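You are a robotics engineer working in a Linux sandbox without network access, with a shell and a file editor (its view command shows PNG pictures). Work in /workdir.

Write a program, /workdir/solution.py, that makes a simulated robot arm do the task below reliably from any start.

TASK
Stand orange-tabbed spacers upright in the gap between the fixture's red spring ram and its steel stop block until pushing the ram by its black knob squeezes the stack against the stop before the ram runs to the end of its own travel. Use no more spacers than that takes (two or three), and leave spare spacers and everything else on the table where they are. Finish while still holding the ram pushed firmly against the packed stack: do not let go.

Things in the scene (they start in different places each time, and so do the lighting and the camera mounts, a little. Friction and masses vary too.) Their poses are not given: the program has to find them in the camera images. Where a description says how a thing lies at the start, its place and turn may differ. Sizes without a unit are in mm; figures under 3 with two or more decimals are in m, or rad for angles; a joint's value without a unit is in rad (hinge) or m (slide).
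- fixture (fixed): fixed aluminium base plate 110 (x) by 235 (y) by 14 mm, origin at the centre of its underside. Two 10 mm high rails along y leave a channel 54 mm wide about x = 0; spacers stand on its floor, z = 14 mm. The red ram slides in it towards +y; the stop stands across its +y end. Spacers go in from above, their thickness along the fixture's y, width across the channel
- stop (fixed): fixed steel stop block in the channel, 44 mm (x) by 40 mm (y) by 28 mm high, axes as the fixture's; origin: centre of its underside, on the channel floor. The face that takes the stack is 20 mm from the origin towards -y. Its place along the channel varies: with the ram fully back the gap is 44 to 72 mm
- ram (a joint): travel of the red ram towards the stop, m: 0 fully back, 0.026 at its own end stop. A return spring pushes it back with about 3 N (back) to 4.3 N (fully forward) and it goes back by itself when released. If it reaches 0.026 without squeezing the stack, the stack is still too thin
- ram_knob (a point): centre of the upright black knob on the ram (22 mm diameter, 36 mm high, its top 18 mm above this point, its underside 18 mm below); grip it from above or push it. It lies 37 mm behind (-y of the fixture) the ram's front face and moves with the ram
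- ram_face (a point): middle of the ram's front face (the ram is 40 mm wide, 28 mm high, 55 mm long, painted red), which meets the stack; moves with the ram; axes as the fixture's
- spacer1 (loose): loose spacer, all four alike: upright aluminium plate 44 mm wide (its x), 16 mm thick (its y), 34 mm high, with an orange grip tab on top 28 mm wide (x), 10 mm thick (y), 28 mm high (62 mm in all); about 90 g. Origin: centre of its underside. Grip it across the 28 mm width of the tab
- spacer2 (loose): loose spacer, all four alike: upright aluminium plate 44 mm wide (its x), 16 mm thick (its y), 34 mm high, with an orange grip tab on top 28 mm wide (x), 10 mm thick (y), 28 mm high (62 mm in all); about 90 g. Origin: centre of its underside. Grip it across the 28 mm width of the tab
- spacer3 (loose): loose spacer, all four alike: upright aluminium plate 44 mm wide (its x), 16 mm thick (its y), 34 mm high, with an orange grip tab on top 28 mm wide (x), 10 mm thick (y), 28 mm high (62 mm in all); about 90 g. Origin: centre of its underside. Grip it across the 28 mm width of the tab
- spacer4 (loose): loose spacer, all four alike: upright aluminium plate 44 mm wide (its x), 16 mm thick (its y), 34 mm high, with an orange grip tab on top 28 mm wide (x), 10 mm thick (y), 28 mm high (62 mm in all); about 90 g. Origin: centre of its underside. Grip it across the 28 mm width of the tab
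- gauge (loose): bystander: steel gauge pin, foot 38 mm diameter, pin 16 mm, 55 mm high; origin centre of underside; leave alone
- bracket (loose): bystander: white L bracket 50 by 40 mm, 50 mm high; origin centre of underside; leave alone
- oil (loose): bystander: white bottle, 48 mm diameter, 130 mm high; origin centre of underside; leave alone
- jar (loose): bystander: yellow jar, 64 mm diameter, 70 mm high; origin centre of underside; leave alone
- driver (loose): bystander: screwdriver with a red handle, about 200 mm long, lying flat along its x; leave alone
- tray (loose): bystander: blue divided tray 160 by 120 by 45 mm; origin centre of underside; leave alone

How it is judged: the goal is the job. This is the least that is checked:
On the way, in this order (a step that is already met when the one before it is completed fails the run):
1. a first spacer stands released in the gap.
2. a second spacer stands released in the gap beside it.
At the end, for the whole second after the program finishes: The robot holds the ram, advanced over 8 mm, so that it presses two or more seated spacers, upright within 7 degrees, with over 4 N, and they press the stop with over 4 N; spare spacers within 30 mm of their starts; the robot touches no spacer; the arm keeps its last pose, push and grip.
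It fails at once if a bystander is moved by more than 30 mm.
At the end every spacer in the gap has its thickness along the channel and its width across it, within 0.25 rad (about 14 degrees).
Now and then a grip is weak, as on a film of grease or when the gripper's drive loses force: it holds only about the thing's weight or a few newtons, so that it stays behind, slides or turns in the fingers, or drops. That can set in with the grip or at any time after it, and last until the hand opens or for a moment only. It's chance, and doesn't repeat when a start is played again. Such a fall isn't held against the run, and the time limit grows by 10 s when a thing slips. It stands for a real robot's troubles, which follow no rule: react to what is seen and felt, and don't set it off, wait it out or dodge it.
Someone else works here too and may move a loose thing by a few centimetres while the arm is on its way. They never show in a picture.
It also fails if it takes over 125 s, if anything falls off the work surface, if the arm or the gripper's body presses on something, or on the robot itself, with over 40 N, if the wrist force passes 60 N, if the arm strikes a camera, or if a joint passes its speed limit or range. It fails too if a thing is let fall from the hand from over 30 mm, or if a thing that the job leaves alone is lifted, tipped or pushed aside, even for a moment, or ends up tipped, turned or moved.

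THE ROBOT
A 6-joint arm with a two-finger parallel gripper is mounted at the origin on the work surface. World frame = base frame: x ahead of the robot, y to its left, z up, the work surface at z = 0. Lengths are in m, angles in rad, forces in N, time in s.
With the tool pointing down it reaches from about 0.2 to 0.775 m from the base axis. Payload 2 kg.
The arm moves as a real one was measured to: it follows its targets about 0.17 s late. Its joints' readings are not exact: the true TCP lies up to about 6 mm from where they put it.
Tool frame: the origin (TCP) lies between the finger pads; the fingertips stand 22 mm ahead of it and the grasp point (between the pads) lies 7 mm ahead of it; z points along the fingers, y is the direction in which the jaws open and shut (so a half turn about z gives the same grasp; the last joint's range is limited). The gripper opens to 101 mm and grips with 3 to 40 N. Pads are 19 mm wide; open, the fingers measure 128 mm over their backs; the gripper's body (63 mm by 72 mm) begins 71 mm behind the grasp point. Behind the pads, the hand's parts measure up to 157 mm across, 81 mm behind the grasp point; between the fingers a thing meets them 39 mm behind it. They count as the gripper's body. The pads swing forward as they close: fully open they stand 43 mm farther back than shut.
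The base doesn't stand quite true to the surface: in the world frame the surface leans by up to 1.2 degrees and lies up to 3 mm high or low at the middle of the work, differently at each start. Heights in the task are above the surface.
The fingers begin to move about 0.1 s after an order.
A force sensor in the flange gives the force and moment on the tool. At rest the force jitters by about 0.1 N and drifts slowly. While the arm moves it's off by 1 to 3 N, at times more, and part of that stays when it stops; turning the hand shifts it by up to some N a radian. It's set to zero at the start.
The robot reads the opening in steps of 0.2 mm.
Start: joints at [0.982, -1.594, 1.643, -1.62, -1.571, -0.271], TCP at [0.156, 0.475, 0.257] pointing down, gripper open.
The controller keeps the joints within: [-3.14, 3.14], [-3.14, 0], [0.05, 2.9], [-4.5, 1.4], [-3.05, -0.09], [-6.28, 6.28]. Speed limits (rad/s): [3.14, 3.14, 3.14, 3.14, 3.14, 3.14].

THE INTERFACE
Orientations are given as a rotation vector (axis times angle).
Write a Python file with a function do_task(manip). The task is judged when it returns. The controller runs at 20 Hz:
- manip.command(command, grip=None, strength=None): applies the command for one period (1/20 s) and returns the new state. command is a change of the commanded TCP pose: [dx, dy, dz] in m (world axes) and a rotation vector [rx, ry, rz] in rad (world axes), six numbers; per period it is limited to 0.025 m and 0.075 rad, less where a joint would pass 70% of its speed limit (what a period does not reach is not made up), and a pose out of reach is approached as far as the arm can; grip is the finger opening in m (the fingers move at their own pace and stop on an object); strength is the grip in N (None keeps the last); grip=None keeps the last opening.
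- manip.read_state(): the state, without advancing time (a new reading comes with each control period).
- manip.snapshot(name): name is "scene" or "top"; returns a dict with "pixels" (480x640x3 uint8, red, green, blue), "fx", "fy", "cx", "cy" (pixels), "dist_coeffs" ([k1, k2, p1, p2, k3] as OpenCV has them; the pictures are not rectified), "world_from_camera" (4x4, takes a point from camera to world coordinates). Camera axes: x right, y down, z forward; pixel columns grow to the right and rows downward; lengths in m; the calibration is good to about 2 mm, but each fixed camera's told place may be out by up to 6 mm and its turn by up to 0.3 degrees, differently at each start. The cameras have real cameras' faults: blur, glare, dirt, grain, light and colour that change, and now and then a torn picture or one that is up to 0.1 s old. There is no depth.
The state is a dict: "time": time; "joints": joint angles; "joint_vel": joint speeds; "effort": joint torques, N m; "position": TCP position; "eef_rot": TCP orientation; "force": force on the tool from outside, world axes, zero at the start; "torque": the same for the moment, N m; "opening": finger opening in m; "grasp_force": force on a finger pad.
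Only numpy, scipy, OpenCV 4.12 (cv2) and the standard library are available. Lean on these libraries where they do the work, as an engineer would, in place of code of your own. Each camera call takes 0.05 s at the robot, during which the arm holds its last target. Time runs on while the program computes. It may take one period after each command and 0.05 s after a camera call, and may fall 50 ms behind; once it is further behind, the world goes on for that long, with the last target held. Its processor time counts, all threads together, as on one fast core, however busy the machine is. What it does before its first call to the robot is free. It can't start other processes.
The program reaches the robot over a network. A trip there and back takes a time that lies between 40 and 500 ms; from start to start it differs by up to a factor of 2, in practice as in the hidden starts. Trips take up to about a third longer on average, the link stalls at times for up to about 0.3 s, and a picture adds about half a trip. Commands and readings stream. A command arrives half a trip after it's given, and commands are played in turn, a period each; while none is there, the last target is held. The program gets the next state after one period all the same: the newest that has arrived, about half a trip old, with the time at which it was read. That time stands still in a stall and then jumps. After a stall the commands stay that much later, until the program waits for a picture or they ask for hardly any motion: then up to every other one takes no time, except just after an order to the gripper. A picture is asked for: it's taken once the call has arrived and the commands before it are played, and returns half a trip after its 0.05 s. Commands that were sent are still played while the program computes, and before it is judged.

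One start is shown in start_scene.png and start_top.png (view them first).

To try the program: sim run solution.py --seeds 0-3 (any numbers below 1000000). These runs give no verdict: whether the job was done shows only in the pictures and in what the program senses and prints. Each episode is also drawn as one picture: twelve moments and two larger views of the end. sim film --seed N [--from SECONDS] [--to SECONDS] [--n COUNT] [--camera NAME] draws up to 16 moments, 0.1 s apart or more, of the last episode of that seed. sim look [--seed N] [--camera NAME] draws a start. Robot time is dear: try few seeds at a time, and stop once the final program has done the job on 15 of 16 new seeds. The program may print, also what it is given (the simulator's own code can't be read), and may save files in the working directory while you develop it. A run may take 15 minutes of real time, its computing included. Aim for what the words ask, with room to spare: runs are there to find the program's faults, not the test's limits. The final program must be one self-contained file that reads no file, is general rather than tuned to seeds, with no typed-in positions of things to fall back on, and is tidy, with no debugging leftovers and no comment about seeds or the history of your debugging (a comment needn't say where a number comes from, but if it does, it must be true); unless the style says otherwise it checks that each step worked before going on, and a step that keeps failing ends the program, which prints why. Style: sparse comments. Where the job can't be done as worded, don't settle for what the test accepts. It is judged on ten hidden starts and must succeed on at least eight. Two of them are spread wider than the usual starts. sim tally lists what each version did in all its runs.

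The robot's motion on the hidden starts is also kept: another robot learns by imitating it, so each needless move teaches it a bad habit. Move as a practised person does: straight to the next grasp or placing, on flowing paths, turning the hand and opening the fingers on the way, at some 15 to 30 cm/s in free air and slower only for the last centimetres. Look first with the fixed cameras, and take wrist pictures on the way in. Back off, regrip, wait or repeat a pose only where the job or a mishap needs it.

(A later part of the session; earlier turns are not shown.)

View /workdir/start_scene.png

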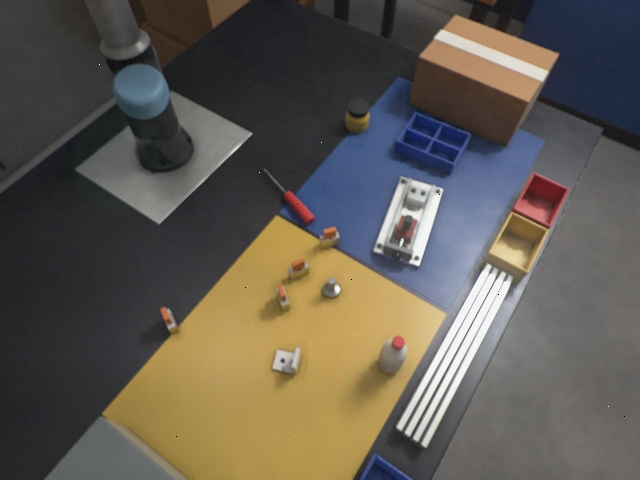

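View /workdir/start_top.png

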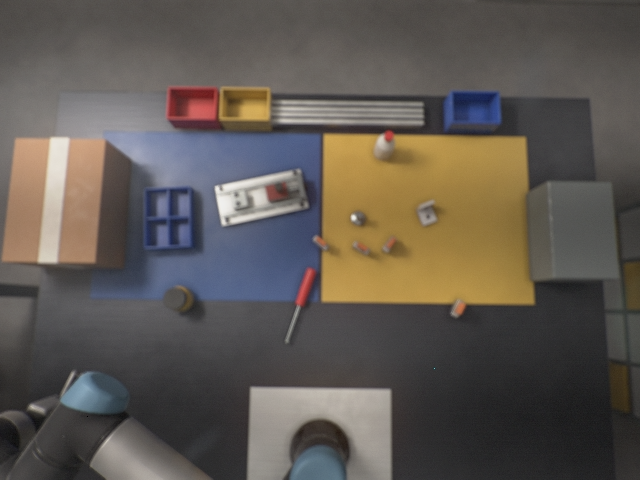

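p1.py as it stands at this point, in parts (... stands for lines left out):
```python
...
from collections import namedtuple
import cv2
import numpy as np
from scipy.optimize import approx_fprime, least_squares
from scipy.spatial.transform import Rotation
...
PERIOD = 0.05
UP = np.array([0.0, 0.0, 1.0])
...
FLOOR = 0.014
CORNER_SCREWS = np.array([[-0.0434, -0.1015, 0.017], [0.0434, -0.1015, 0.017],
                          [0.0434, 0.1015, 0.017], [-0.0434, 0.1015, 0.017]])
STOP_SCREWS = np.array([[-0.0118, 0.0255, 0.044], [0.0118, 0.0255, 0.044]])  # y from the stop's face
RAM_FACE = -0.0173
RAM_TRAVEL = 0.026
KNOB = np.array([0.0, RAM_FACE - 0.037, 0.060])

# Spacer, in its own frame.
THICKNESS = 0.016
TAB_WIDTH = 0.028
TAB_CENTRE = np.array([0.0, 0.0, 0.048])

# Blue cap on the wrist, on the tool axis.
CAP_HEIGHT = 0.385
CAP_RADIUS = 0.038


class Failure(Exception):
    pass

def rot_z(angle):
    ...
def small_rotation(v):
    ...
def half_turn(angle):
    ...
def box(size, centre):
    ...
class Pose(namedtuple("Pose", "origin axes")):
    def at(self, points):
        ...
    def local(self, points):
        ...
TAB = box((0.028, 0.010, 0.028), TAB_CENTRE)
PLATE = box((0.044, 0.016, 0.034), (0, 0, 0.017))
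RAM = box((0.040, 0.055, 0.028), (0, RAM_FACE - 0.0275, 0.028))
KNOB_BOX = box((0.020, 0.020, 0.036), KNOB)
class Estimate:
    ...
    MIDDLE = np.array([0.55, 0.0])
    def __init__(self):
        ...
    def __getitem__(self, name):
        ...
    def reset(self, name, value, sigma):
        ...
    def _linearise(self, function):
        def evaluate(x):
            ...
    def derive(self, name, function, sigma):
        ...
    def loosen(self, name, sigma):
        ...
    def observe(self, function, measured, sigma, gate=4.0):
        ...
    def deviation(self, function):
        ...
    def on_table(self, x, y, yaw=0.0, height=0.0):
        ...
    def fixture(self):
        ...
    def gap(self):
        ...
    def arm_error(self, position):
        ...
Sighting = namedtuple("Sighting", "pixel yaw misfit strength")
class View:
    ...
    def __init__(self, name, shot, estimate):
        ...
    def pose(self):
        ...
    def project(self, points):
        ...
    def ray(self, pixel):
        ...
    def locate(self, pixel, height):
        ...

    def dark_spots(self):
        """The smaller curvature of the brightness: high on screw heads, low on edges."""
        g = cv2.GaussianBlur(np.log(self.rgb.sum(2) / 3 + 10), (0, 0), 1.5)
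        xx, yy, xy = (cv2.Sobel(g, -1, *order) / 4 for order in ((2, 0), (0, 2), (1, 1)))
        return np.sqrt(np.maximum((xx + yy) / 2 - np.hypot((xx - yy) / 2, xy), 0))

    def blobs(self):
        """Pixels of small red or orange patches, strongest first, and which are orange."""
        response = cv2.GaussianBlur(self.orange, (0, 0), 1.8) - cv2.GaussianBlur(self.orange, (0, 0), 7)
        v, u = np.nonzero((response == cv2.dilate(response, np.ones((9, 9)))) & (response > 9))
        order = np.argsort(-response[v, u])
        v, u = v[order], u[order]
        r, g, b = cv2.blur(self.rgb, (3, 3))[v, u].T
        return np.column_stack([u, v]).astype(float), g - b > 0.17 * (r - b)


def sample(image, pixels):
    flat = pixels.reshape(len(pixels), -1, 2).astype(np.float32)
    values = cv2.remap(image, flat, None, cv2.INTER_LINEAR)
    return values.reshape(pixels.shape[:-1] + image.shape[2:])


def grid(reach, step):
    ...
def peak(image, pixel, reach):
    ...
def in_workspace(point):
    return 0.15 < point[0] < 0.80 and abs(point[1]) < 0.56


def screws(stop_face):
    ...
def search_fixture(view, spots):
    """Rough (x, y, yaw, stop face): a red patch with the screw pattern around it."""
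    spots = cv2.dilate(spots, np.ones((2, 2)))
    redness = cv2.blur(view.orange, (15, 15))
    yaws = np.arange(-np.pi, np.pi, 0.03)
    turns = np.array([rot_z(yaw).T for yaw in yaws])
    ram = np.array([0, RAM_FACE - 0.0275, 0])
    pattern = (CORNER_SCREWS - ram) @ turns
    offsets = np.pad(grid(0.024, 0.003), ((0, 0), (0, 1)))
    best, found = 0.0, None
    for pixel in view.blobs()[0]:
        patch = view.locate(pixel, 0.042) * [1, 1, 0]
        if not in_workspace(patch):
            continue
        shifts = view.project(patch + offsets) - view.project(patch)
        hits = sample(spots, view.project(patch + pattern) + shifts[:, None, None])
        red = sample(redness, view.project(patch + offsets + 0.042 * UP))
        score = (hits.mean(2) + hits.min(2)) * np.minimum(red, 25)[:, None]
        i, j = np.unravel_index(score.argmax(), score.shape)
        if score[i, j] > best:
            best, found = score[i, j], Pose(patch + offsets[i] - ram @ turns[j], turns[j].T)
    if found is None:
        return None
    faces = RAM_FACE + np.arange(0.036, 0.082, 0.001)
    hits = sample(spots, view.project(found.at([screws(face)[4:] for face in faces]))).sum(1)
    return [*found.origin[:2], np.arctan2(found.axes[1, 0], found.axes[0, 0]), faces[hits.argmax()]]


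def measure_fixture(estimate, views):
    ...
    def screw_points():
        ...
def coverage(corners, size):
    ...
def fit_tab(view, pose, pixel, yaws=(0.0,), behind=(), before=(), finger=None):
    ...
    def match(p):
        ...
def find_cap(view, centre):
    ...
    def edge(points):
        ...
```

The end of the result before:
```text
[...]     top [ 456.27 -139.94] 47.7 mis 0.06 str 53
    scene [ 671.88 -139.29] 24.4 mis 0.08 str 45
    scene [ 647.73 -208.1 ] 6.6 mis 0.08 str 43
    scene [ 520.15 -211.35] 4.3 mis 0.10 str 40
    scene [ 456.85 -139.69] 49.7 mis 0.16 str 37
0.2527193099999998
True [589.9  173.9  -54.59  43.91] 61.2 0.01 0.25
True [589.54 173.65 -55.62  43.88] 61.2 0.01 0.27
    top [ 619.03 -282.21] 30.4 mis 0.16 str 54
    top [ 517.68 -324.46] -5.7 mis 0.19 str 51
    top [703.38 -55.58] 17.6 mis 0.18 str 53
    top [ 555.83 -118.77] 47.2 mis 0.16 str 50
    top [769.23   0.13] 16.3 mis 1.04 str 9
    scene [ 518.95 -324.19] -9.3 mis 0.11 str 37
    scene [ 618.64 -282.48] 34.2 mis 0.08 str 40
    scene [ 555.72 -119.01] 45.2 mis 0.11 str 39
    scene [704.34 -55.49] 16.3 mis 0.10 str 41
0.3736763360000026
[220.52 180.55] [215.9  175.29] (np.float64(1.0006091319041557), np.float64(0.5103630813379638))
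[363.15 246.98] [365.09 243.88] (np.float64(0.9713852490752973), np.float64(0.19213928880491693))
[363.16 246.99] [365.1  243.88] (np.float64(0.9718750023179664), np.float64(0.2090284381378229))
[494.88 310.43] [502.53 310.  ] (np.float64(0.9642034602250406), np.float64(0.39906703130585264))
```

```bash
cd /workdir; sed -i 's/^CAP_HEIGHT = 0.385/CAP_HEIGHT = 0.355/; s/for pixel in view.blobs()\[0\]:/for pixel in view.blobs(0.042)[0][:8]:/' p1.py
python3 - <<'E'
s=open('p1.py').read()
a=s.index('    def blobs(self):');b=s.index('def sample(')
s=s[:a]+'''    def blobs(self, height):
        """Small red or orange patches over the work area, strongest first, and which are orange."""
        fine = cv2.GaussianBlur(self.orange, (0, 0), 1.8)
        response = fine - cv2.GaussianBlur(self.orange, (0, 0), 7)
        v, u = np.nonzero((response == cv2.dilate(response, np.ones((11, 11)))) & (response > 9))
        order = np.argsort(-response[v, u])[:50]
        pixels = np.column_stack([u, v])[order].astype(float)
        pixels = pixels[[in_workspace(self.locate(pixel, height)) for pixel in pixels]]
        u, v = pixels.astype(int).T
        r, g, b = cv2.blur(self.rgb, (3, 3))[v, u].T
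        return pixels, g - b > 0.17 * (r - b)


'''+s[b:]
s=s.replace('''        if not in_workspace(patch):
            continue
''','').replace('0.15 < point[0] < 0.80 and abs(point[1]) < 0.56','0.15 < point[0] < 0.79 and -0.56 < point[1] < 0.48')
open('p1.py','w').write(s)
E
cat > p2.py <<'E'


# -------------------------------------------------------------------- motion

Leg = namedtuple("Leg", "position axes speed lead", defaults=(None, 0.28, 0.0))


def tool_axes(axes):
    """Tool pointing down, its jaws closing along the x of `axes`."""
    return np.column_stack([axes[:, 1], axes[:, 0], -axes[:, 2]])


class Arm:
    TURN_RATE = 1.2

    def __init__(self, manip):
        self.manip = manip
        self.state = manip.read_state()
        self.position = np.array(self.state["position"], float)
        self.rotation = Rotation.from_rotvec(self.state["eef_rot"])
        self.history = [self.state]

    def step(self, shift=(0, 0, 0), turn=(0, 0, 0), grip=None, strength=None):
        self.state = self.manip.command(np.concatenate([shift, turn]).astype(float), grip, strength)
        self.position = self.position + shift
        self.rotation = Rotation.from_rotvec(turn) * self.rotation
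        if self.state["time"] > self.history[-1]["time"]:
            self.history.append(self.state)

    def move(self, *legs, grip=None, strength=None, stop=None):
        """Run legs that blend into each other, each starting `lead` s before the last one ends.

        Returns False if `stop` broke the move off.
        """
        rates = np.zeros((1000, 6))
        position, rotation, end, last = self.position, self.rotation, 0, 0
        for leg in legs:
            target = rotation if leg.axes is None else Rotation.from_matrix(leg.axes)
            change = np.concatenate([leg.position - position, (target * rotation.inv()).as_rotvec()])
            distance, angle = np.linalg.norm(change[:3]), np.linalg.norm(change[3:])
            cruise = max(distance / leg.speed, angle / self.TURN_RATE, PERIOD)
            ramp = np.clip(round((0.1 + 1.1 * min(leg.speed, 3 * distance + angle)) / PERIOD), 3, 8)
            profile = np.convolve(np.ones(int(np.ceil(cruise / PERIOD))), np.hanning(ramp + 2)[1:-1])
            start = max(end - round(leg.lead / PERIOD), 0)
            end = start + len(profile)
            rates[start:end] += np.outer(profile / profile.sum(), change)
            position, rotation, last = leg.position, target, max(last, end)
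        for rate in rates[:last]:
            self.step(rate[:3], rate[3:], grip, strength)
            grip = strength = None
            if stop and stop():
                if np.linalg.norm(rate[:3]) > 0.004:
                    for share in (0.7, 0.4, 0.15):
                        self.step(share * rate[:3], share * rate[3:])
                return False
        return True

    def wait(self, until, limit):
        for _ in range(round(limit / PERIOD)):
            if until():
                return True
            self.step()
        return until()

    def arrived(self, within=0.0004):
        return np.linalg.norm(self.state["position"] - self.position) < within

    def force(self, readings=2):
        return np.mean([state["force"] for state in self.history[-readings:]], 0)

    def snapshot(self, camera):
        shot = self.manip.snapshot(camera)
        self.state = self.manip.read_state()
        self.history.append(self.state)
        return shot


# ---------------------------------------------------------------------- task

class Spacer:
    def __init__(self, name, yaw):
        self.name, self.yaw = name, yaw


class Job:
    GRASP = np.array([0.0, 0.0, 0.061])   # TCP in the spacer's frame
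    OPEN = 0.046
    CARRY = 0.090   # height of a carried spacer's underside
    ALL_YAWS = np.arange(0, np.pi, np.pi / 6)

    def __init__(self, manip):
        self.arm, self.est = Arm(manip), Estimate()
        self.spacers, self.seated = [], []
        self.bottle = None
        self.calibrated = False

    def view(self, camera):
        return View(camera, self.arm.snapshot(camera), self.est)

    def tcp_for(self, point):
        return point - self.est.arm_error(point)

    def true_tcp(self, position):
        return position + self.est.arm_error(position)

    def pose_of(self, spacer):
        return self.est.on_table(*self.est[spacer.name], spacer.yaw, FLOOR * (spacer in self.seated))

    def near_fixture_yaw(self, yaw):
        reference = half_turn(self.est["fixture"][2])
        return reference + half_turn(yaw - reference)

    def working_axes(self):
        return self.est.on_table(0, 0, half_turn(self.est["fixture"][2])).axes

    def see(self, view, spacer, sighting, gate=4.0):
        return self.est.observe(lambda: view.project(self.pose_of(spacer).at(TAB_CENTRE)),
                                sighting.pixel, 0.15 + 2 * sighting.misfit, gate)

    def survey(self):
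        for _ in range(3):
            self.est = Estimate()
            views = [self.view("top"), self.view("scene")]
            if measure_fixture(self.est, views):
                break
        else:
            raise Failure("the fixture was not found")
        found = []
        for view in views:
            pixels, orange = view.blobs(0.05)
            for pixel in pixels[orange][:5]:
                sighting = fit_tab(view, self.est.on_table(*view.locate(pixel, 0.05)[:2]), pixel, self.ALL_YAWS)
                if sighting.misfit < 0.35 and sighting.strength > 22:
                    found.append((view, sighting, view.locate(sighting.pixel, TAB_CENTRE[2])[:2]))
        found.sort(key=lambda f: f[1].misfit / f[1].strength)
        while found and len(self.spacers) < 4:
            first = found[0]
            group = [f for f in found if np.linalg.norm(f[2] - first[2]) < 0.035]
            found = [f for f in found if np.linalg.norm(f[2] - first[2]) >= 0.035]
            group = [first] + [f for f in group if f[0] is not first[0]][:1]
            weights = [f[1].misfit ** -2 * (2 if f[0].name == "scene" else 1) for f in group]
            yaw = first[1].yaw + np.average([half_turn(f[1].yaw - first[1].yaw) for f in group], weights=weights)
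            spacer = Spacer(f"spacer{len(self.spacers)}", self.near_fixture_yaw(yaw))
            self.est.reset(spacer.name, first[2], 0.03)
            for view, sighting, _ in group:
                self.see(view, spacer, sighting)
            self.spacers.append(spacer)
        self.scene = views[1]

    def pick(self, spacer):
        arm, est = self.arm, self.est
        pose = self.pose_of(spacer)
        away = (pose.origin - self.scene.pose().origin) * [1, 1, 0]
        look = self.tcp_for(pose.at(self.GRASP)) + 0.065 * UP + 0.025 * away / np.linalg.norm(away)
        legs = [Leg(arm.position + 0.065 * UP)] if arm.position[2] < 0.11 else []
        arm.move(*legs, Leg(look, tool_axes(pose.axes), lead=0.2), grip=self.OPEN)
        view = self.view("scene")
        if not self.calibrated:
            top = self.view("top")
            cap = lambda: self.true_tcp(look) + CAP_HEIGHT * pose.axes[:, 2] + est["cap"]
            pixel = find_cap(top, cap())
            print("cap", pixel, top.project(cap()), find_cap.dbg[:2])
            self.calibrated = pixel is not None and est.observe(lambda: top.project(cap()), pixel, 0.4)
        expected = view.project(self.pose_of(spacer).at(TAB_CENTRE))
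        pixels, orange = view.blobs(0.05)
        pixel = min(pixels[orange], key=lambda p: np.linalg.norm(p - expected))
        sighting = fit_tab(view, pose, pixel, self.ALL_YAWS)
        print("look", sighting.pixel - expected, half_turn(sighting.yaw), sighting)
        if np.linalg.norm(sighting.pixel - expected) > 2:
            est.loosen(spacer.name, 0.03)
            self.see(view, spacer, sighting)
            spacer.yaw += half_turn(sighting.yaw)
        pose = self.pose_of(spacer)
        axes = tool_axes(pose.axes)
        grasp = self.tcp_for(pose.at(self.GRASP))
        arm.move(Leg(grasp + 0.04 * UP, axes, 0.15), Leg(grasp, speed=0.1, lead=0.2))
        arm.step()
        arm.step(grip=0.015, strength=25)
        arm.wait(lambda: arm.state["grasp_force"] > 10 or arm.state["opening"] < 0.02, 2)
        est.derive("hand", lambda: (self.pose_of(spacer).origin - self.true_tcp(grasp)) @ axes * [1, 0, 1], 0.0004)
        print("grasp", arm.state["opening"], est["hand"], est.deviation(lambda: est["hand"]))

    def held(self, position, axes):
        origin = self.true_tcp(position) + axes @ self.est["hand"]
        return Pose(origin, tool_axes(axes))

    def place(self, spacer, face):
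        arm, est = self.arm, self.est
        axes = tool_axes(self.working_axes())

        def tcp(clearance, height):
            point = est.fixture().at([0, face - clearance - THICKNESS / 2, height])
            return self.tcp_for(point - axes @ est["hand"])

        clearance = min(0.006, (face - RAM_FACE - THICKNESS) / 2)
        hover = tcp(clearance, self.CARRY)
        arm.move(Leg(arm.position + self.CARRY * UP), Leg(hover, axes, lead=0.3))
        for _ in range(4):
            arm.step()
        view = self.view("scene")
        pose = self.held(hover, axes)
        expected = view.project(pose.at(TAB_CENTRE))
        side = np.sign(pose.local(view.pose().origin)[0])
        finger = box((0.012, 0.019, 0.045), (side * 0.020, 0, 0.003)) @ pose.axes.T + self.true_tcp(hover)
        pixels, orange = view.blobs(0.13)
        pixel = min(pixels[orange], key=lambda p: np.linalg.norm(p - expected))
        sighting = fit_tab(view, pose, pixel, finger=finger)
        print("held", arm.state["opening"], sighting.pixel - expected, sighting, est.observe(
            lambda: view.project(self.held(hover, axes).at(TAB_CENTRE)), sighting.pixel, 0.4))
        print("  sigma", est.deviation(lambda: est.fixture().local(self.held(hover, axes).origin)))
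        arm.move(Leg(tcp(clearance, self.CARRY - 0.02), speed=0.15), Leg(tcp(clearance, FLOOR + 0.006), speed=0.12, lead=0.25))
        arm.wait(arm.arrived, 1.5)
        rest = arm.force(3)
        mark = len(arm.history)
        arm.move(Leg(tcp(clearance, FLOOR - 0.008), speed=0.004), stop=lambda: arm.force()[2] - rest[2] > 2)
        arm.wait(lambda: False, 1)
        for s in arm.history[mark::2]:
            print("   %.2f" % s["time"], 1e3 * est.fixture().local(self.held(s["position"], axes).origin), s["force"] - rest, s["opening"])
        touch = next(s["position"] for s in arm.history[mark:] if s["force"][2] - rest[2] > 1.5)
        print("touch", est.observe(lambda: est.fixture().local(self.held(touch, axes).origin)[2], FLOOR, 0.0005))
        arm.move(Leg(tcp(0.002, FLOOR + 0.0005), speed=0.02))
        final = arm.position
        est.derive(spacer.name, lambda: self.held(final, axes).origin[:2], 0.0004)
        spacer.yaw = est["fixture"][2]
        self.seated.append(spacer)
        arm.wait(arm.arrived, 1)
        print("force", arm.force() - rest)
        arm.step(grip=self.OPEN)
        arm.wait(lambda: arm.state["opening"] > 0.035, 2)
        return est.fixture().local(self.pose_of(spacer).origin)[1] - THICKNESS / 2

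    def squeeze(self):
        arm, est = self.arm, self.est
        fixture = est.fixture()
        grasp = self.tcp_for(fixture.at(KNOB + [0, 0, 0.011]))
        above = grasp + 0.04 * UP
        arm.move(Leg(np.append(arm.position[:2], above[2])), Leg(above, lead=0.15))
        self.view("scene")
        arm.move(Leg(grasp, speed=0.1))
        arm.wait(arm.arrived, 1)
        rest = arm.force(3)
        mark = len(arm.history)
        arm.step(grip=0.01, strength=40)
        arm.wait(lambda: False, 1.2)
        along = fixture.axes[:, 1]
        print("expected travel", est.gap() - THICKNESS * len(self.seated))
        arm.move(Leg(grasp + 0.03 * along, speed=0.005), stop=lambda: (rest - arm.force()) @ along > 10)
        arm.wait(lambda: False, 3)
        for s in arm.history[mark::3]:
            print("   %.2f" % s["time"], 1e3 * (s["position"] - grasp) @ fixture.axes, (s["force"] - rest) @ fixture.axes, s["opening"], s["grasp_force"])

    def run(self):
        self.survey()
        print("gap", self.est.gap(), [(self.est[s.name], s.yaw) for s in self.spacers])
        face = self.est["fixture"][3]
        for spacer in sorted(self.spacers, key=lambda s: -self.est[s.name][1])[:2 + (self.est.gap() > 0.058)]:
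            self.pick(spacer)
            face = self.place(spacer, face)
        self.squeeze()


def do_task(manip):
    try:
        Job(manip).run()
    except Failure as failure:
        print("Stopped:", failure)
E
cat > devtail.py <<'E'


import pickle as _pk, traceback as _tb
np.set_printoptions(precision=4,suppress=True,linewidth=170)
_do=do_task
class _Rec:
    def __init__(s,m): s.m=m;s.log=[]
    def command(s,c,grip=None,strength=None):
        r=s.m.command(c,grip,strength);s.log.append(('cmd',(np.array(c),grip,strength),r));return r
    def read_state(s):
        r=s.m.read_state();s.log.append(('read',None,r));return r
    def snapshot(s,n):
        r=s.m.snapshot(n);s.log.append(('snap',n,r));return r
def do_task(m):
    r=_Rec(m)
    try: _do(r)
    except Exception: print(_tb.format_exc())
    print('end time',m.read_state()['time'])
    n='data/run_%d.pkl'%([x for x in r.log if x[0]=='snap'][0][2]['world_from_camera'][0,3]*1e7)
    _pk.dump(r.log,open(n,'wb'));print(n)
E
cat p1.py p2.py devtail.py > dev.py; sim run dev.py --seeds 1
```

```text
seed 1: ran (38.93 s, 0.41 s of it while the program computed)
  peaks (forces smoothed over 0.04 s; joint_speed as a share of its limit): {'wrist_N': 23.53, 'joint_speed': 0.39}
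  printed:
    gap 0.05495518749179516 [(array([ 0.6215, -0.2413]), np.float64(-0.8847494187003897)), (array([ 0.558 , -0.0379]), np.float64(-0.595217644055084)), (array([ 0.558 , -0.1792]), np.float64(1.1269721189856008)), (array([ 0.4364, -0.2131]), np.float64(-0.568754641485008))]
    cap [317.404 192.616] [319.8676 190.0321] (np.float64(1.025983835019839), np.float64(0.4050885974122327))
    look [-0.2417  0.1902] -0.006228046881199489 Sighting(pixel=array([331.6378, 267.4438]), yaw=np.float64(-0.006228046881199467), misfit=np.float64(0.21487116117143268), strength=np.float64(37.02308825368208))
    grasp 0.02691 [-0.     0.     0.061] [0.002  0.0004 0.0031]
    held 0.02691 [2.0821 3.5   ] Sighting(pixel=array([395.6834, 191.2776]), yaw=np.float64(0.11499040403015429), misfit=np.float64(0.17107755475570505), strength=np.float64(48.71786350487504)) True
      sigma [0.001  0.0014 0.0012]
       9.39 [-0.0703 23.6737 20.0777] [-0.0963 -0.2391 -0.0608] 0.02691
       9.48 [-0.0684 23.6733 19.9756] [ 0.0606 -0.1986  0.2511] 0.02691
       9.59 [-0.0577 23.6712 19.9471] [ 0.0945 -0.4293  0.0836] 0.02691
       9.69 [-0.0615 23.6719 19.9212] [ 0.2926 -0.2049  0.0675] 0.02691
       9.79 [-0.0523 23.6774 19.8114] [ 0.0316 -0.5679  0.2672] 0.02691
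       9.89 [-0.0537 23.6703 19.5224] [ 0.2221 -0.6315  0.1269] 0.02691
       9.99 [-0.0561 23.6707 19.1766] [-0.5495 -0.7148 -0.3015] 0.02691
       10.09 [-0.0578 23.6709 18.8033] [ 0.2432 -0.4924  0.072 ] 0.02691
       10.19 [-0.0572 23.6706 18.4168] [ 0.3504 -0.2929  0.0801] 0.02691
       10.29 [-0.0592 23.6781 18.0261] [ 0.6592 -0.7984 -0.0301] 0.02691
       10.38 [-0.059  23.678  17.6644] [ 0.398  -0.7776  0.1089] 0.02691
       10.49 [-0.0615 23.671  17.232 ] [ 0.1506 -0.5656  0.0514] 0.02691
       10.59 [-0.0549 23.6697 16.8482] [ 0.1792 -0.4659 -0.0704] 0.02691
       10.69 [-0.0589 23.6703 16.4508] [ 0.2786 -0.7263 -0.0832] 0.02691
       10.78 [-0.06   23.6704 16.0895] [ 0.4082 -0.1397 -0.1682] 0.02691
       10.89 [-0.0587 23.6772 15.6628] [ 0.4058 -0.3222  0.0279] 0.02691
       10.99 [-0.06   23.6774 15.2668] [ 0.7815 -0.6524 -0.178 ] 0.02691
       11.08 [-0.0562 23.6693 14.9112] [ 0.0025 -0.2804  0.5647] 0.02691
       11.19 [-0.0617 23.6774 14.4793] [ 0.234  -0.3716  0.1147] 0.02691
       11.29 [-0.0591 23.6695 14.082 ] [ 0.6313 -1.0136 -0.0048] 0.02691
       11.39 [-0.0597 23.6695 13.6906] [ 0.7184 -0.6723 -0.1389] 0.02691
       11.49 [ 0.0633 23.6161 13.4908] [-0.085  -1.1562  3.9292] 0.02691
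       11.59 [ 0.2356 23.5643 13.4106] [-0.8247 -1.4624  7.6716] 0.02691
       11.69 [ 0.4075 23.535  13.3364] [-1.4265 -1.2843 11.0678] 0.02691
       11.79 [ 0.5745 23.5105 13.2569] [-1.8756 -1.2854 14.6374] 0.02691
       11.88 [ 0.6989 23.4941 13.2268] [-2.2829 -1.1828 16.4746] 0.02691
       11.99 [ 0.7487 23.4881 13.2146] [-1.9034 -1.7409 17.5541] 0.02691
       12.09 [ 0.7647 23.485  13.2092] [-2.1061 -1.4809 17.5072] 0.02691
       12.19 [ 0.7664 23.4847 13.2061] [-2.3436 -1.3197 17.5455] 0.02691
       12.29 [ 0.771  23.4838 13.2145] [-2.1505 -1.2671 17.7504] 0.02691
       12.39 [ 0.7703 23.4802 13.2145] [-2.0209 -1.5266 17.2885] 0.02691
       12.49 [ 0.7654 23.4849 13.209 ] [-2.2519 -1.3318 17.829 ] 0.02691
    touch True
    force [ 0.1794 -0.7587 -0.0201]
    look [-0.1812  0.0462] 0.056319586644506536 Sighting(pixel=array([294.0618, 317.7466]), yaw=np.float64(0.05631958664450654), misfit=np.float64(0.21089414244462615), strength=np.float64(27.872240831676617))
    grasp 0.02691 [-0.    -0.     0.061] [0.0018 0.0004 0.003 ]
    held 0.02691 [ 0.2965 -1.42  ] Sighting(pixel=array([391.7485, 192.5491]), yaw=np.float64(0.06555224829526615), misfit=np.float64(0.16116167682502117), strength=np.float64(47.277660216763294)) True
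      sigma [0.0008 0.0013 0.0009]
       21.19 [-0.0786  5.6505 20.1645] [0.4775 0.2917 0.1   ] 0.02691
       21.28 [-0.0627  5.6433 20.0102] [0.5136 0.087  0.0537] 0.02691
       21.38 [-0.0547  5.6455 19.9558] [ 0.4008 -0.0262 -0.0257] 0.02691
       21.49 [-0.053   5.6451 19.928 ] [ 0.1492  0.2704 -0.0402] 0.02691
       21.59 [-0.0458  5.6437 19.8067] [0.6014 0.2441 0.2635] 0.02691
       21.69 [-0.0517  5.6419 19.519 ] [0.0541 0.6233 0.4118] 0.02691
       21.79 [-0.0516  5.6427 19.1626] [0.5934 0.7365 0.0083] 0.02691
       21.89 [-0.051   5.6399 18.7816] [0.0515 0.1819 0.0072] 0.02691
       21.98 [-0.0522  5.641  18.4183] [-0.1334  0.3994  0.0312] 0.02691
       22.08 [-0.0541  5.6423 18.0229] [0.1675 0.4638 0.0327] 0.02691
       22.19 [-0.0536  5.6432 17.5971] [0.2725 0.4678 0.1349] 0.02691
       22.29 [-0.0506  5.6434 17.2074] [0.3146 0.1257 0.4552] 0.02691
       22.39 [-0.0525  5.6447 16.8095] [0.3497 0.2884 0.3819] 0.02691
       22.49 [-0.0557  5.6463 16.4145] [0.1522 0.2909 0.75  ] 0.02691
       22.59 [-0.0526  5.6465 16.0222] [0.0615 0.5765 0.8139] 0.02691
       22.69 [-0.0566  5.641  15.6274] [0.308  0.2205 0.586 ] 0.02691
       22.79 [-0.0561  5.6418 15.2311] [0.4207 0.4093 0.4534] 0.02691
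       22.89 [-0.056   5.6426 14.8348] [0.6211 1.0087 0.3037] 0.02691
       22.99 [ 0.0219  5.6402 14.558 ] [-0.0667  0.7479  3.4487] 0.02691
       23.09 [ 0.1689  5.6098 14.4472] [-0.8252  0.9647  6.7312] 0.02691
       23.19 [ 0.3148  5.5798 14.3394] [-1.0119  0.8332 10.2346] 0.02691
       23.29 [ 0.4762  5.5388 14.251 ] [-1.1654  0.5846 13.8176] 0.02691
       23.39 [ 0.585   5.5133 14.2055] [-1.6618  0.4146 15.3441] 0.02691
       23.49 [ 0.6285  5.5032 14.198 ] [-1.5748  0.321  16.0486] 0.02691
       23.59 [ 0.6328  5.4985 14.1888] [-1.8908  0.6779 16.1385] 0.02691
       23.69 [ 0.6362  5.5015 14.1929] [-1.7443  0.7446 15.9602] 0.02691
       23.79 [ 0.6334  5.4983 14.1887] [-1.9396  0.7055 16.2603] 0.02691
       23.89 [ 0.6334  5.4983 14.1887] [-1.6542  0.5656 16.1915] 0.02691
       23.99 [ 0.6334  5.4983 14.1887] [-1.9279  0.6441 15.9464] 0.02691
    touch True
    force [ 0.3932  0.4405 -0.0186]
    expected travel 0.02299252362915105
       27.52 [-0.0233  0.0095  0.1455] [ 0.029  -0.2143  0.1594] 0.046 0.0
       27.67 [-0.0116  0.006   0.0195] [-0.0355 -0.1236  0.325 ] 0.046 0.0
       27.82 [-0.0022  0.0029  0.0087] [ 0.0839 -0.0254  0.2381] 0.046 0.0
       27.97 [-0.005   0.0039 -0.0028] [ 0.1252  0.05   -0.2643] 0.02944 0.0
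       28.12 [-0.6638 -0.0333  0.2591] [-10.3235   0.5898  10.6581] 0.01978 33.75506408396177
       28.25 [-0.668  -0.043   0.2607] [-10.4772   0.5122  10.1728] 0.01978 33.752425998682156
       28.42 [-0.6671 -0.0434  0.2678] [-10.0484   0.673   10.2409] 0.01978 33.752140442084055
       28.56 [-0.668  -0.043   0.2607] [-9.9978  0.4433 10.0893] 0.01978 33.75240404071519
       28.72 [-0.668  -0.043   0.2607] [-10.1821   0.3899  10.5009] 0.01978 33.75243914866587
       28.87 [-0.6645 -0.0442  0.2619] [-9.9717  0.3624 10.1789] 0.01978 33.75241020665271
       29.02 [-0.668  -0.043   0.2607] [-10.0758   0.4663  10.2242] 0.01978 33.75225612020586
       29.17 [-0.6591  0.0844  0.2646] [-9.9357 -0.1048 10.2403] 0.01978 33.74214214476524
       29.32 [-0.6627  0.2343  0.2781] [-9.6956 -3.532   9.2144] 0.01978 33.698421040317044
       29.47 [-0.6578  0.7651  0.2839] [-9.8052 -3.6181  9.0844] 0.01978 33.679122218163684
       29.62 [-0.6569  1.4919  0.2802] [-9.8633 -3.8962  9.2043] 0.01978 33.68293126404751
       29.76 [-0.649   2.1935  0.2803] [-10.0214  -4.0484   8.8034] 0.01978 33.68671690346673
       29.92 [-0.6482  2.9763  0.2783] [-9.7848 -4.3297  9.3884] 0.01978 33.689494502032176
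       30.06 [-0.6463  3.6716  0.2772] [-9.8304 -4.1015  9.4324] 0.01978 33.69146273529623
       30.22 [-0.6377  4.4471  0.286 ] [-9.7574 -3.6517  9.0095] 0.01978 33.69325856852811
       30.37 [-0.6353  5.1867  0.2805] [-9.4498 -3.9896  9.1622] 0.01978 33.69414850487374
       30.50 [-0.6317  5.8468  0.2818] [-9.2472 -3.6082  9.1496] 0.01978 33.69507039198652
       30.66 [-0.6315  6.6315  0.278 ] [-9.3711 -4.039   8.8044] 0.01978 33.697658276651055
       30.82 [-0.6221  7.4052  0.285 ] [-9.3905 -4.2384  8.8804] 0.01978 33.70131458155811
       30.97 [-0.6214  8.1439  0.2837] [-9.1826 -4.3246  8.8828] 0.01978 33.70279008115176
       31.12 [-0.6205  8.886   0.2823] [-9.4971 -4.3443  8.7485] 0.01978 33.70510183798615
       31.27 [-0.6154  9.6301  0.2864] [-9.4348 -4.4234  9.0251] 0.01978 33.7083675165195
       31.42 [-0.6128 10.3671  0.2833] [-9.1286 -4.5909  9.209 ] 0.01978 33.71025484870188
       31.56 [-0.6068 11.0653  0.2899] [-9.2744 -4.6681  9.2801] 0.01978 33.712548116454855
       31.72 [-0.6064 11.8436  0.2884] [-9.8399 -4.5448  8.7434] 0.01978 33.71574457793031
       31.87 [-0.6004 12.586   0.2907] [-9.6586 -4.1979  9.2057] 0.01978 33.71887109417003
       32.02 [-0.5995 13.3222  0.2917] [-9.2847 -4.1113  8.7186] 0.01978 33.721829254645854
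       32.17 [-0.5953 14.0645  0.2939] [-9.2655 -4.1407  9.1727] 0.01978 33.7242613005219
       32.32 [-0.596  14.8044  0.2878] [-9.8494 -4.8163  9.0378] 0.01978 33.726643231348135
       32.47 [-0.5926 15.5462  0.287 ] [-9.3561 -4.3711  9.2114] 0.01978 33.729283064603806
       32.62 [-0.5862 16.2793  0.2947] [-9.6795 -4.4972  8.6526] 0.01978 33.73175583954435
       32.77 [-0.5846 17.0211  0.2939] [-9.6968 -4.341   8.995 ] 0.01978 33.733612328069285
       32.92 [-0.5839 17.7628  0.2931] [-9.011  -4.9788  8.9277] 0.01978 33.73655088187661
       33.05 [-0.5804 18.4138  0.2961] [-9.1286 -4.967   9.259 ] 0.01978 33.73761364084203
       33.22 [-0.5746 19.2392  0.2952] [-9.2599 -4.7272  8.9902] 0.01978 33.73960249009542
       33.37 [-0.5741 19.976   0.2955] [-9.2267 -5.1946  8.7701] 0.01978 33.74892833875492
       33.52 [-0.5694 20.7039  0.2913] [-9.1345 -4.9528  8.5318] 0.01978 33.748078843345866
       33.67 [-0.5703 21.4292  0.2958] [-9.0398 -5.186   8.2208] 0.01978 33.75552404788323
       33.81 [-0.5627 22.1297  0.297 ] [-8.6531 -5.3345  8.3056] 0.01978 33.75434355461039
       33.97 [-0.5604 22.9058  0.3015] [-8.848  -5.7628  8.3022] 0.01978 33.754349750233814
       34.12 [-0.5602 23.649   0.2959] [-8.9433 -5.0298  8.544 ] 0.01978 33.75671933172271
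       34.25 [-0.5611 24.1491  0.3041] [-8.8089 -7.6322  8.1915] 0.01978 33.816920461831614
       34.42 [-0.5613 24.3176  0.3182] [ -8.7522 -12.1544   7.25  ] 0.01978 33.92752912826836
       34.56 [-0.5617 24.4631  0.3321] [ -8.5237 -16.4723   6.7735] 0.01978 34.02680014260113
       34.71 [-0.5647 24.6051  0.3463] [ -8.6695 -20.5139   5.8913] 0.01978 34.128955334890634
       34.86 [-0.5645 24.6474  0.3508] [ -7.9843 -21.4311   5.5999] 0.01978 34.157127236248925
       35.02 [-0.5617 24.653   0.3533] [ -7.7948 -21.6585   5.6221] 0.01978 34.164346328470856
       35.16 [-0.5627 24.6494  0.3533] [ -8.2044 -21.6946   5.691 ] 0.01978 34.16704987641424
       35.31 [-0.5623 24.6567  0.3533] [ -8.2486 -21.6241   5.5726] 0.01978 34.17051154654473
       35.47 [-0.5633 24.6531  0.3533] [ -8.6113 -21.5835   5.6839] 0.01978 34.171501802047715
       35.62 [-0.5638 24.6458  0.3534] [ -8.087  -21.3763   5.6844] 0.01978 34.172701713396236
       35.77 [-0.5638 24.6458  0.3534] [ -7.882  -21.8799   5.6107] 0.01978 34.17380559956655
       35.92 [-0.5648 24.6422  0.3534] [ -8.2585 -21.7234   5.4647] 0.01978 34.17442791745998
       36.07 [-0.5648 24.6422  0.3534] [ -8.3091 -21.5335   5.5432] 0.01978 34.174672008957714
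       36.22 [-0.5648 24.6422  0.3534] [ -8.3315 -21.6531   5.554 ] 0.01978 34.17518369969912
       36.37 [-0.5714 24.6402  0.3479] [ -8.7925 -21.9693   5.6345] 0.01978 34.175298982299864
       36.51 [-0.5714 24.6402  0.3479] [ -8.3639 -21.8234   5.7735] 0.01978 34.175259011099115
       36.66 [-0.5658 24.6386  0.3534] [ -8.5167 -22.0656   5.7747] 0.01978 34.17558910441585
       36.82 [-0.5669 24.635   0.3534] [ -8.1318 -21.7828   5.4236] 0.01978 34.17555457097478
       36.97 [-0.5673 24.6277  0.3534] [ -7.9028 -21.6509   5.8421] 0.01978 34.17588005075231
       37.12 [-0.5729 24.6293  0.348 ] [ -8.5477 -21.6111   5.5783] 0.01978 34.1758385184221
       37.26 [-0.5684 24.6241  0.3535] [ -8.5551 -21.5189   5.6381] 0.01978 34.17597802472301
    end time 37.3583
    data/run_3644467.pkl
seed 1 drawn, picture: /workdir/pics/film_17_1.png
1 run
```

View /workdir/pics/film_17_1.png

```bash
cd /workdir; cat > vs.py <<'E'
import sys,pickle,cv2,numpy as np
from p1 import *
for f in sys.argv[1:2]:
    log=pickle.load(open(f,'rb'));ims=[];e=Estimate();last=None;pos=None
    for k,a,r in log:
        if k=='read' and pos is None: pos=np.array(r['position'])
        if k=='cmd': pos=pos+a[0][:3];last=r
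        if k=='snap' and last:
            v=View(a,r,e);u=v.project(pos+([0,0,-.03] if a=='scene' else [0,0,.35]))
            c=cv2.resize(cv2.getRectSubPix(r['pixels'][...,::-1].copy(),(90,100),tuple(u)),None,fx=5,fy=5,interpolation=cv2.INTER_CUBIC)
            cv2.putText(c,'%.1f'%last['time'],(5,20),0,.7,(0,255,0),2);ims.append(c)
    while len(ims)%4: ims.append(ims[0]*0)
    cv2.imwrite('a.png',np.vstack([np.hstack(ims[i:i+4]) for i in range(0,len(ims),4)]))
E
python3 vs.py data/run_3644467.pkl
```

View /workdir/a.png

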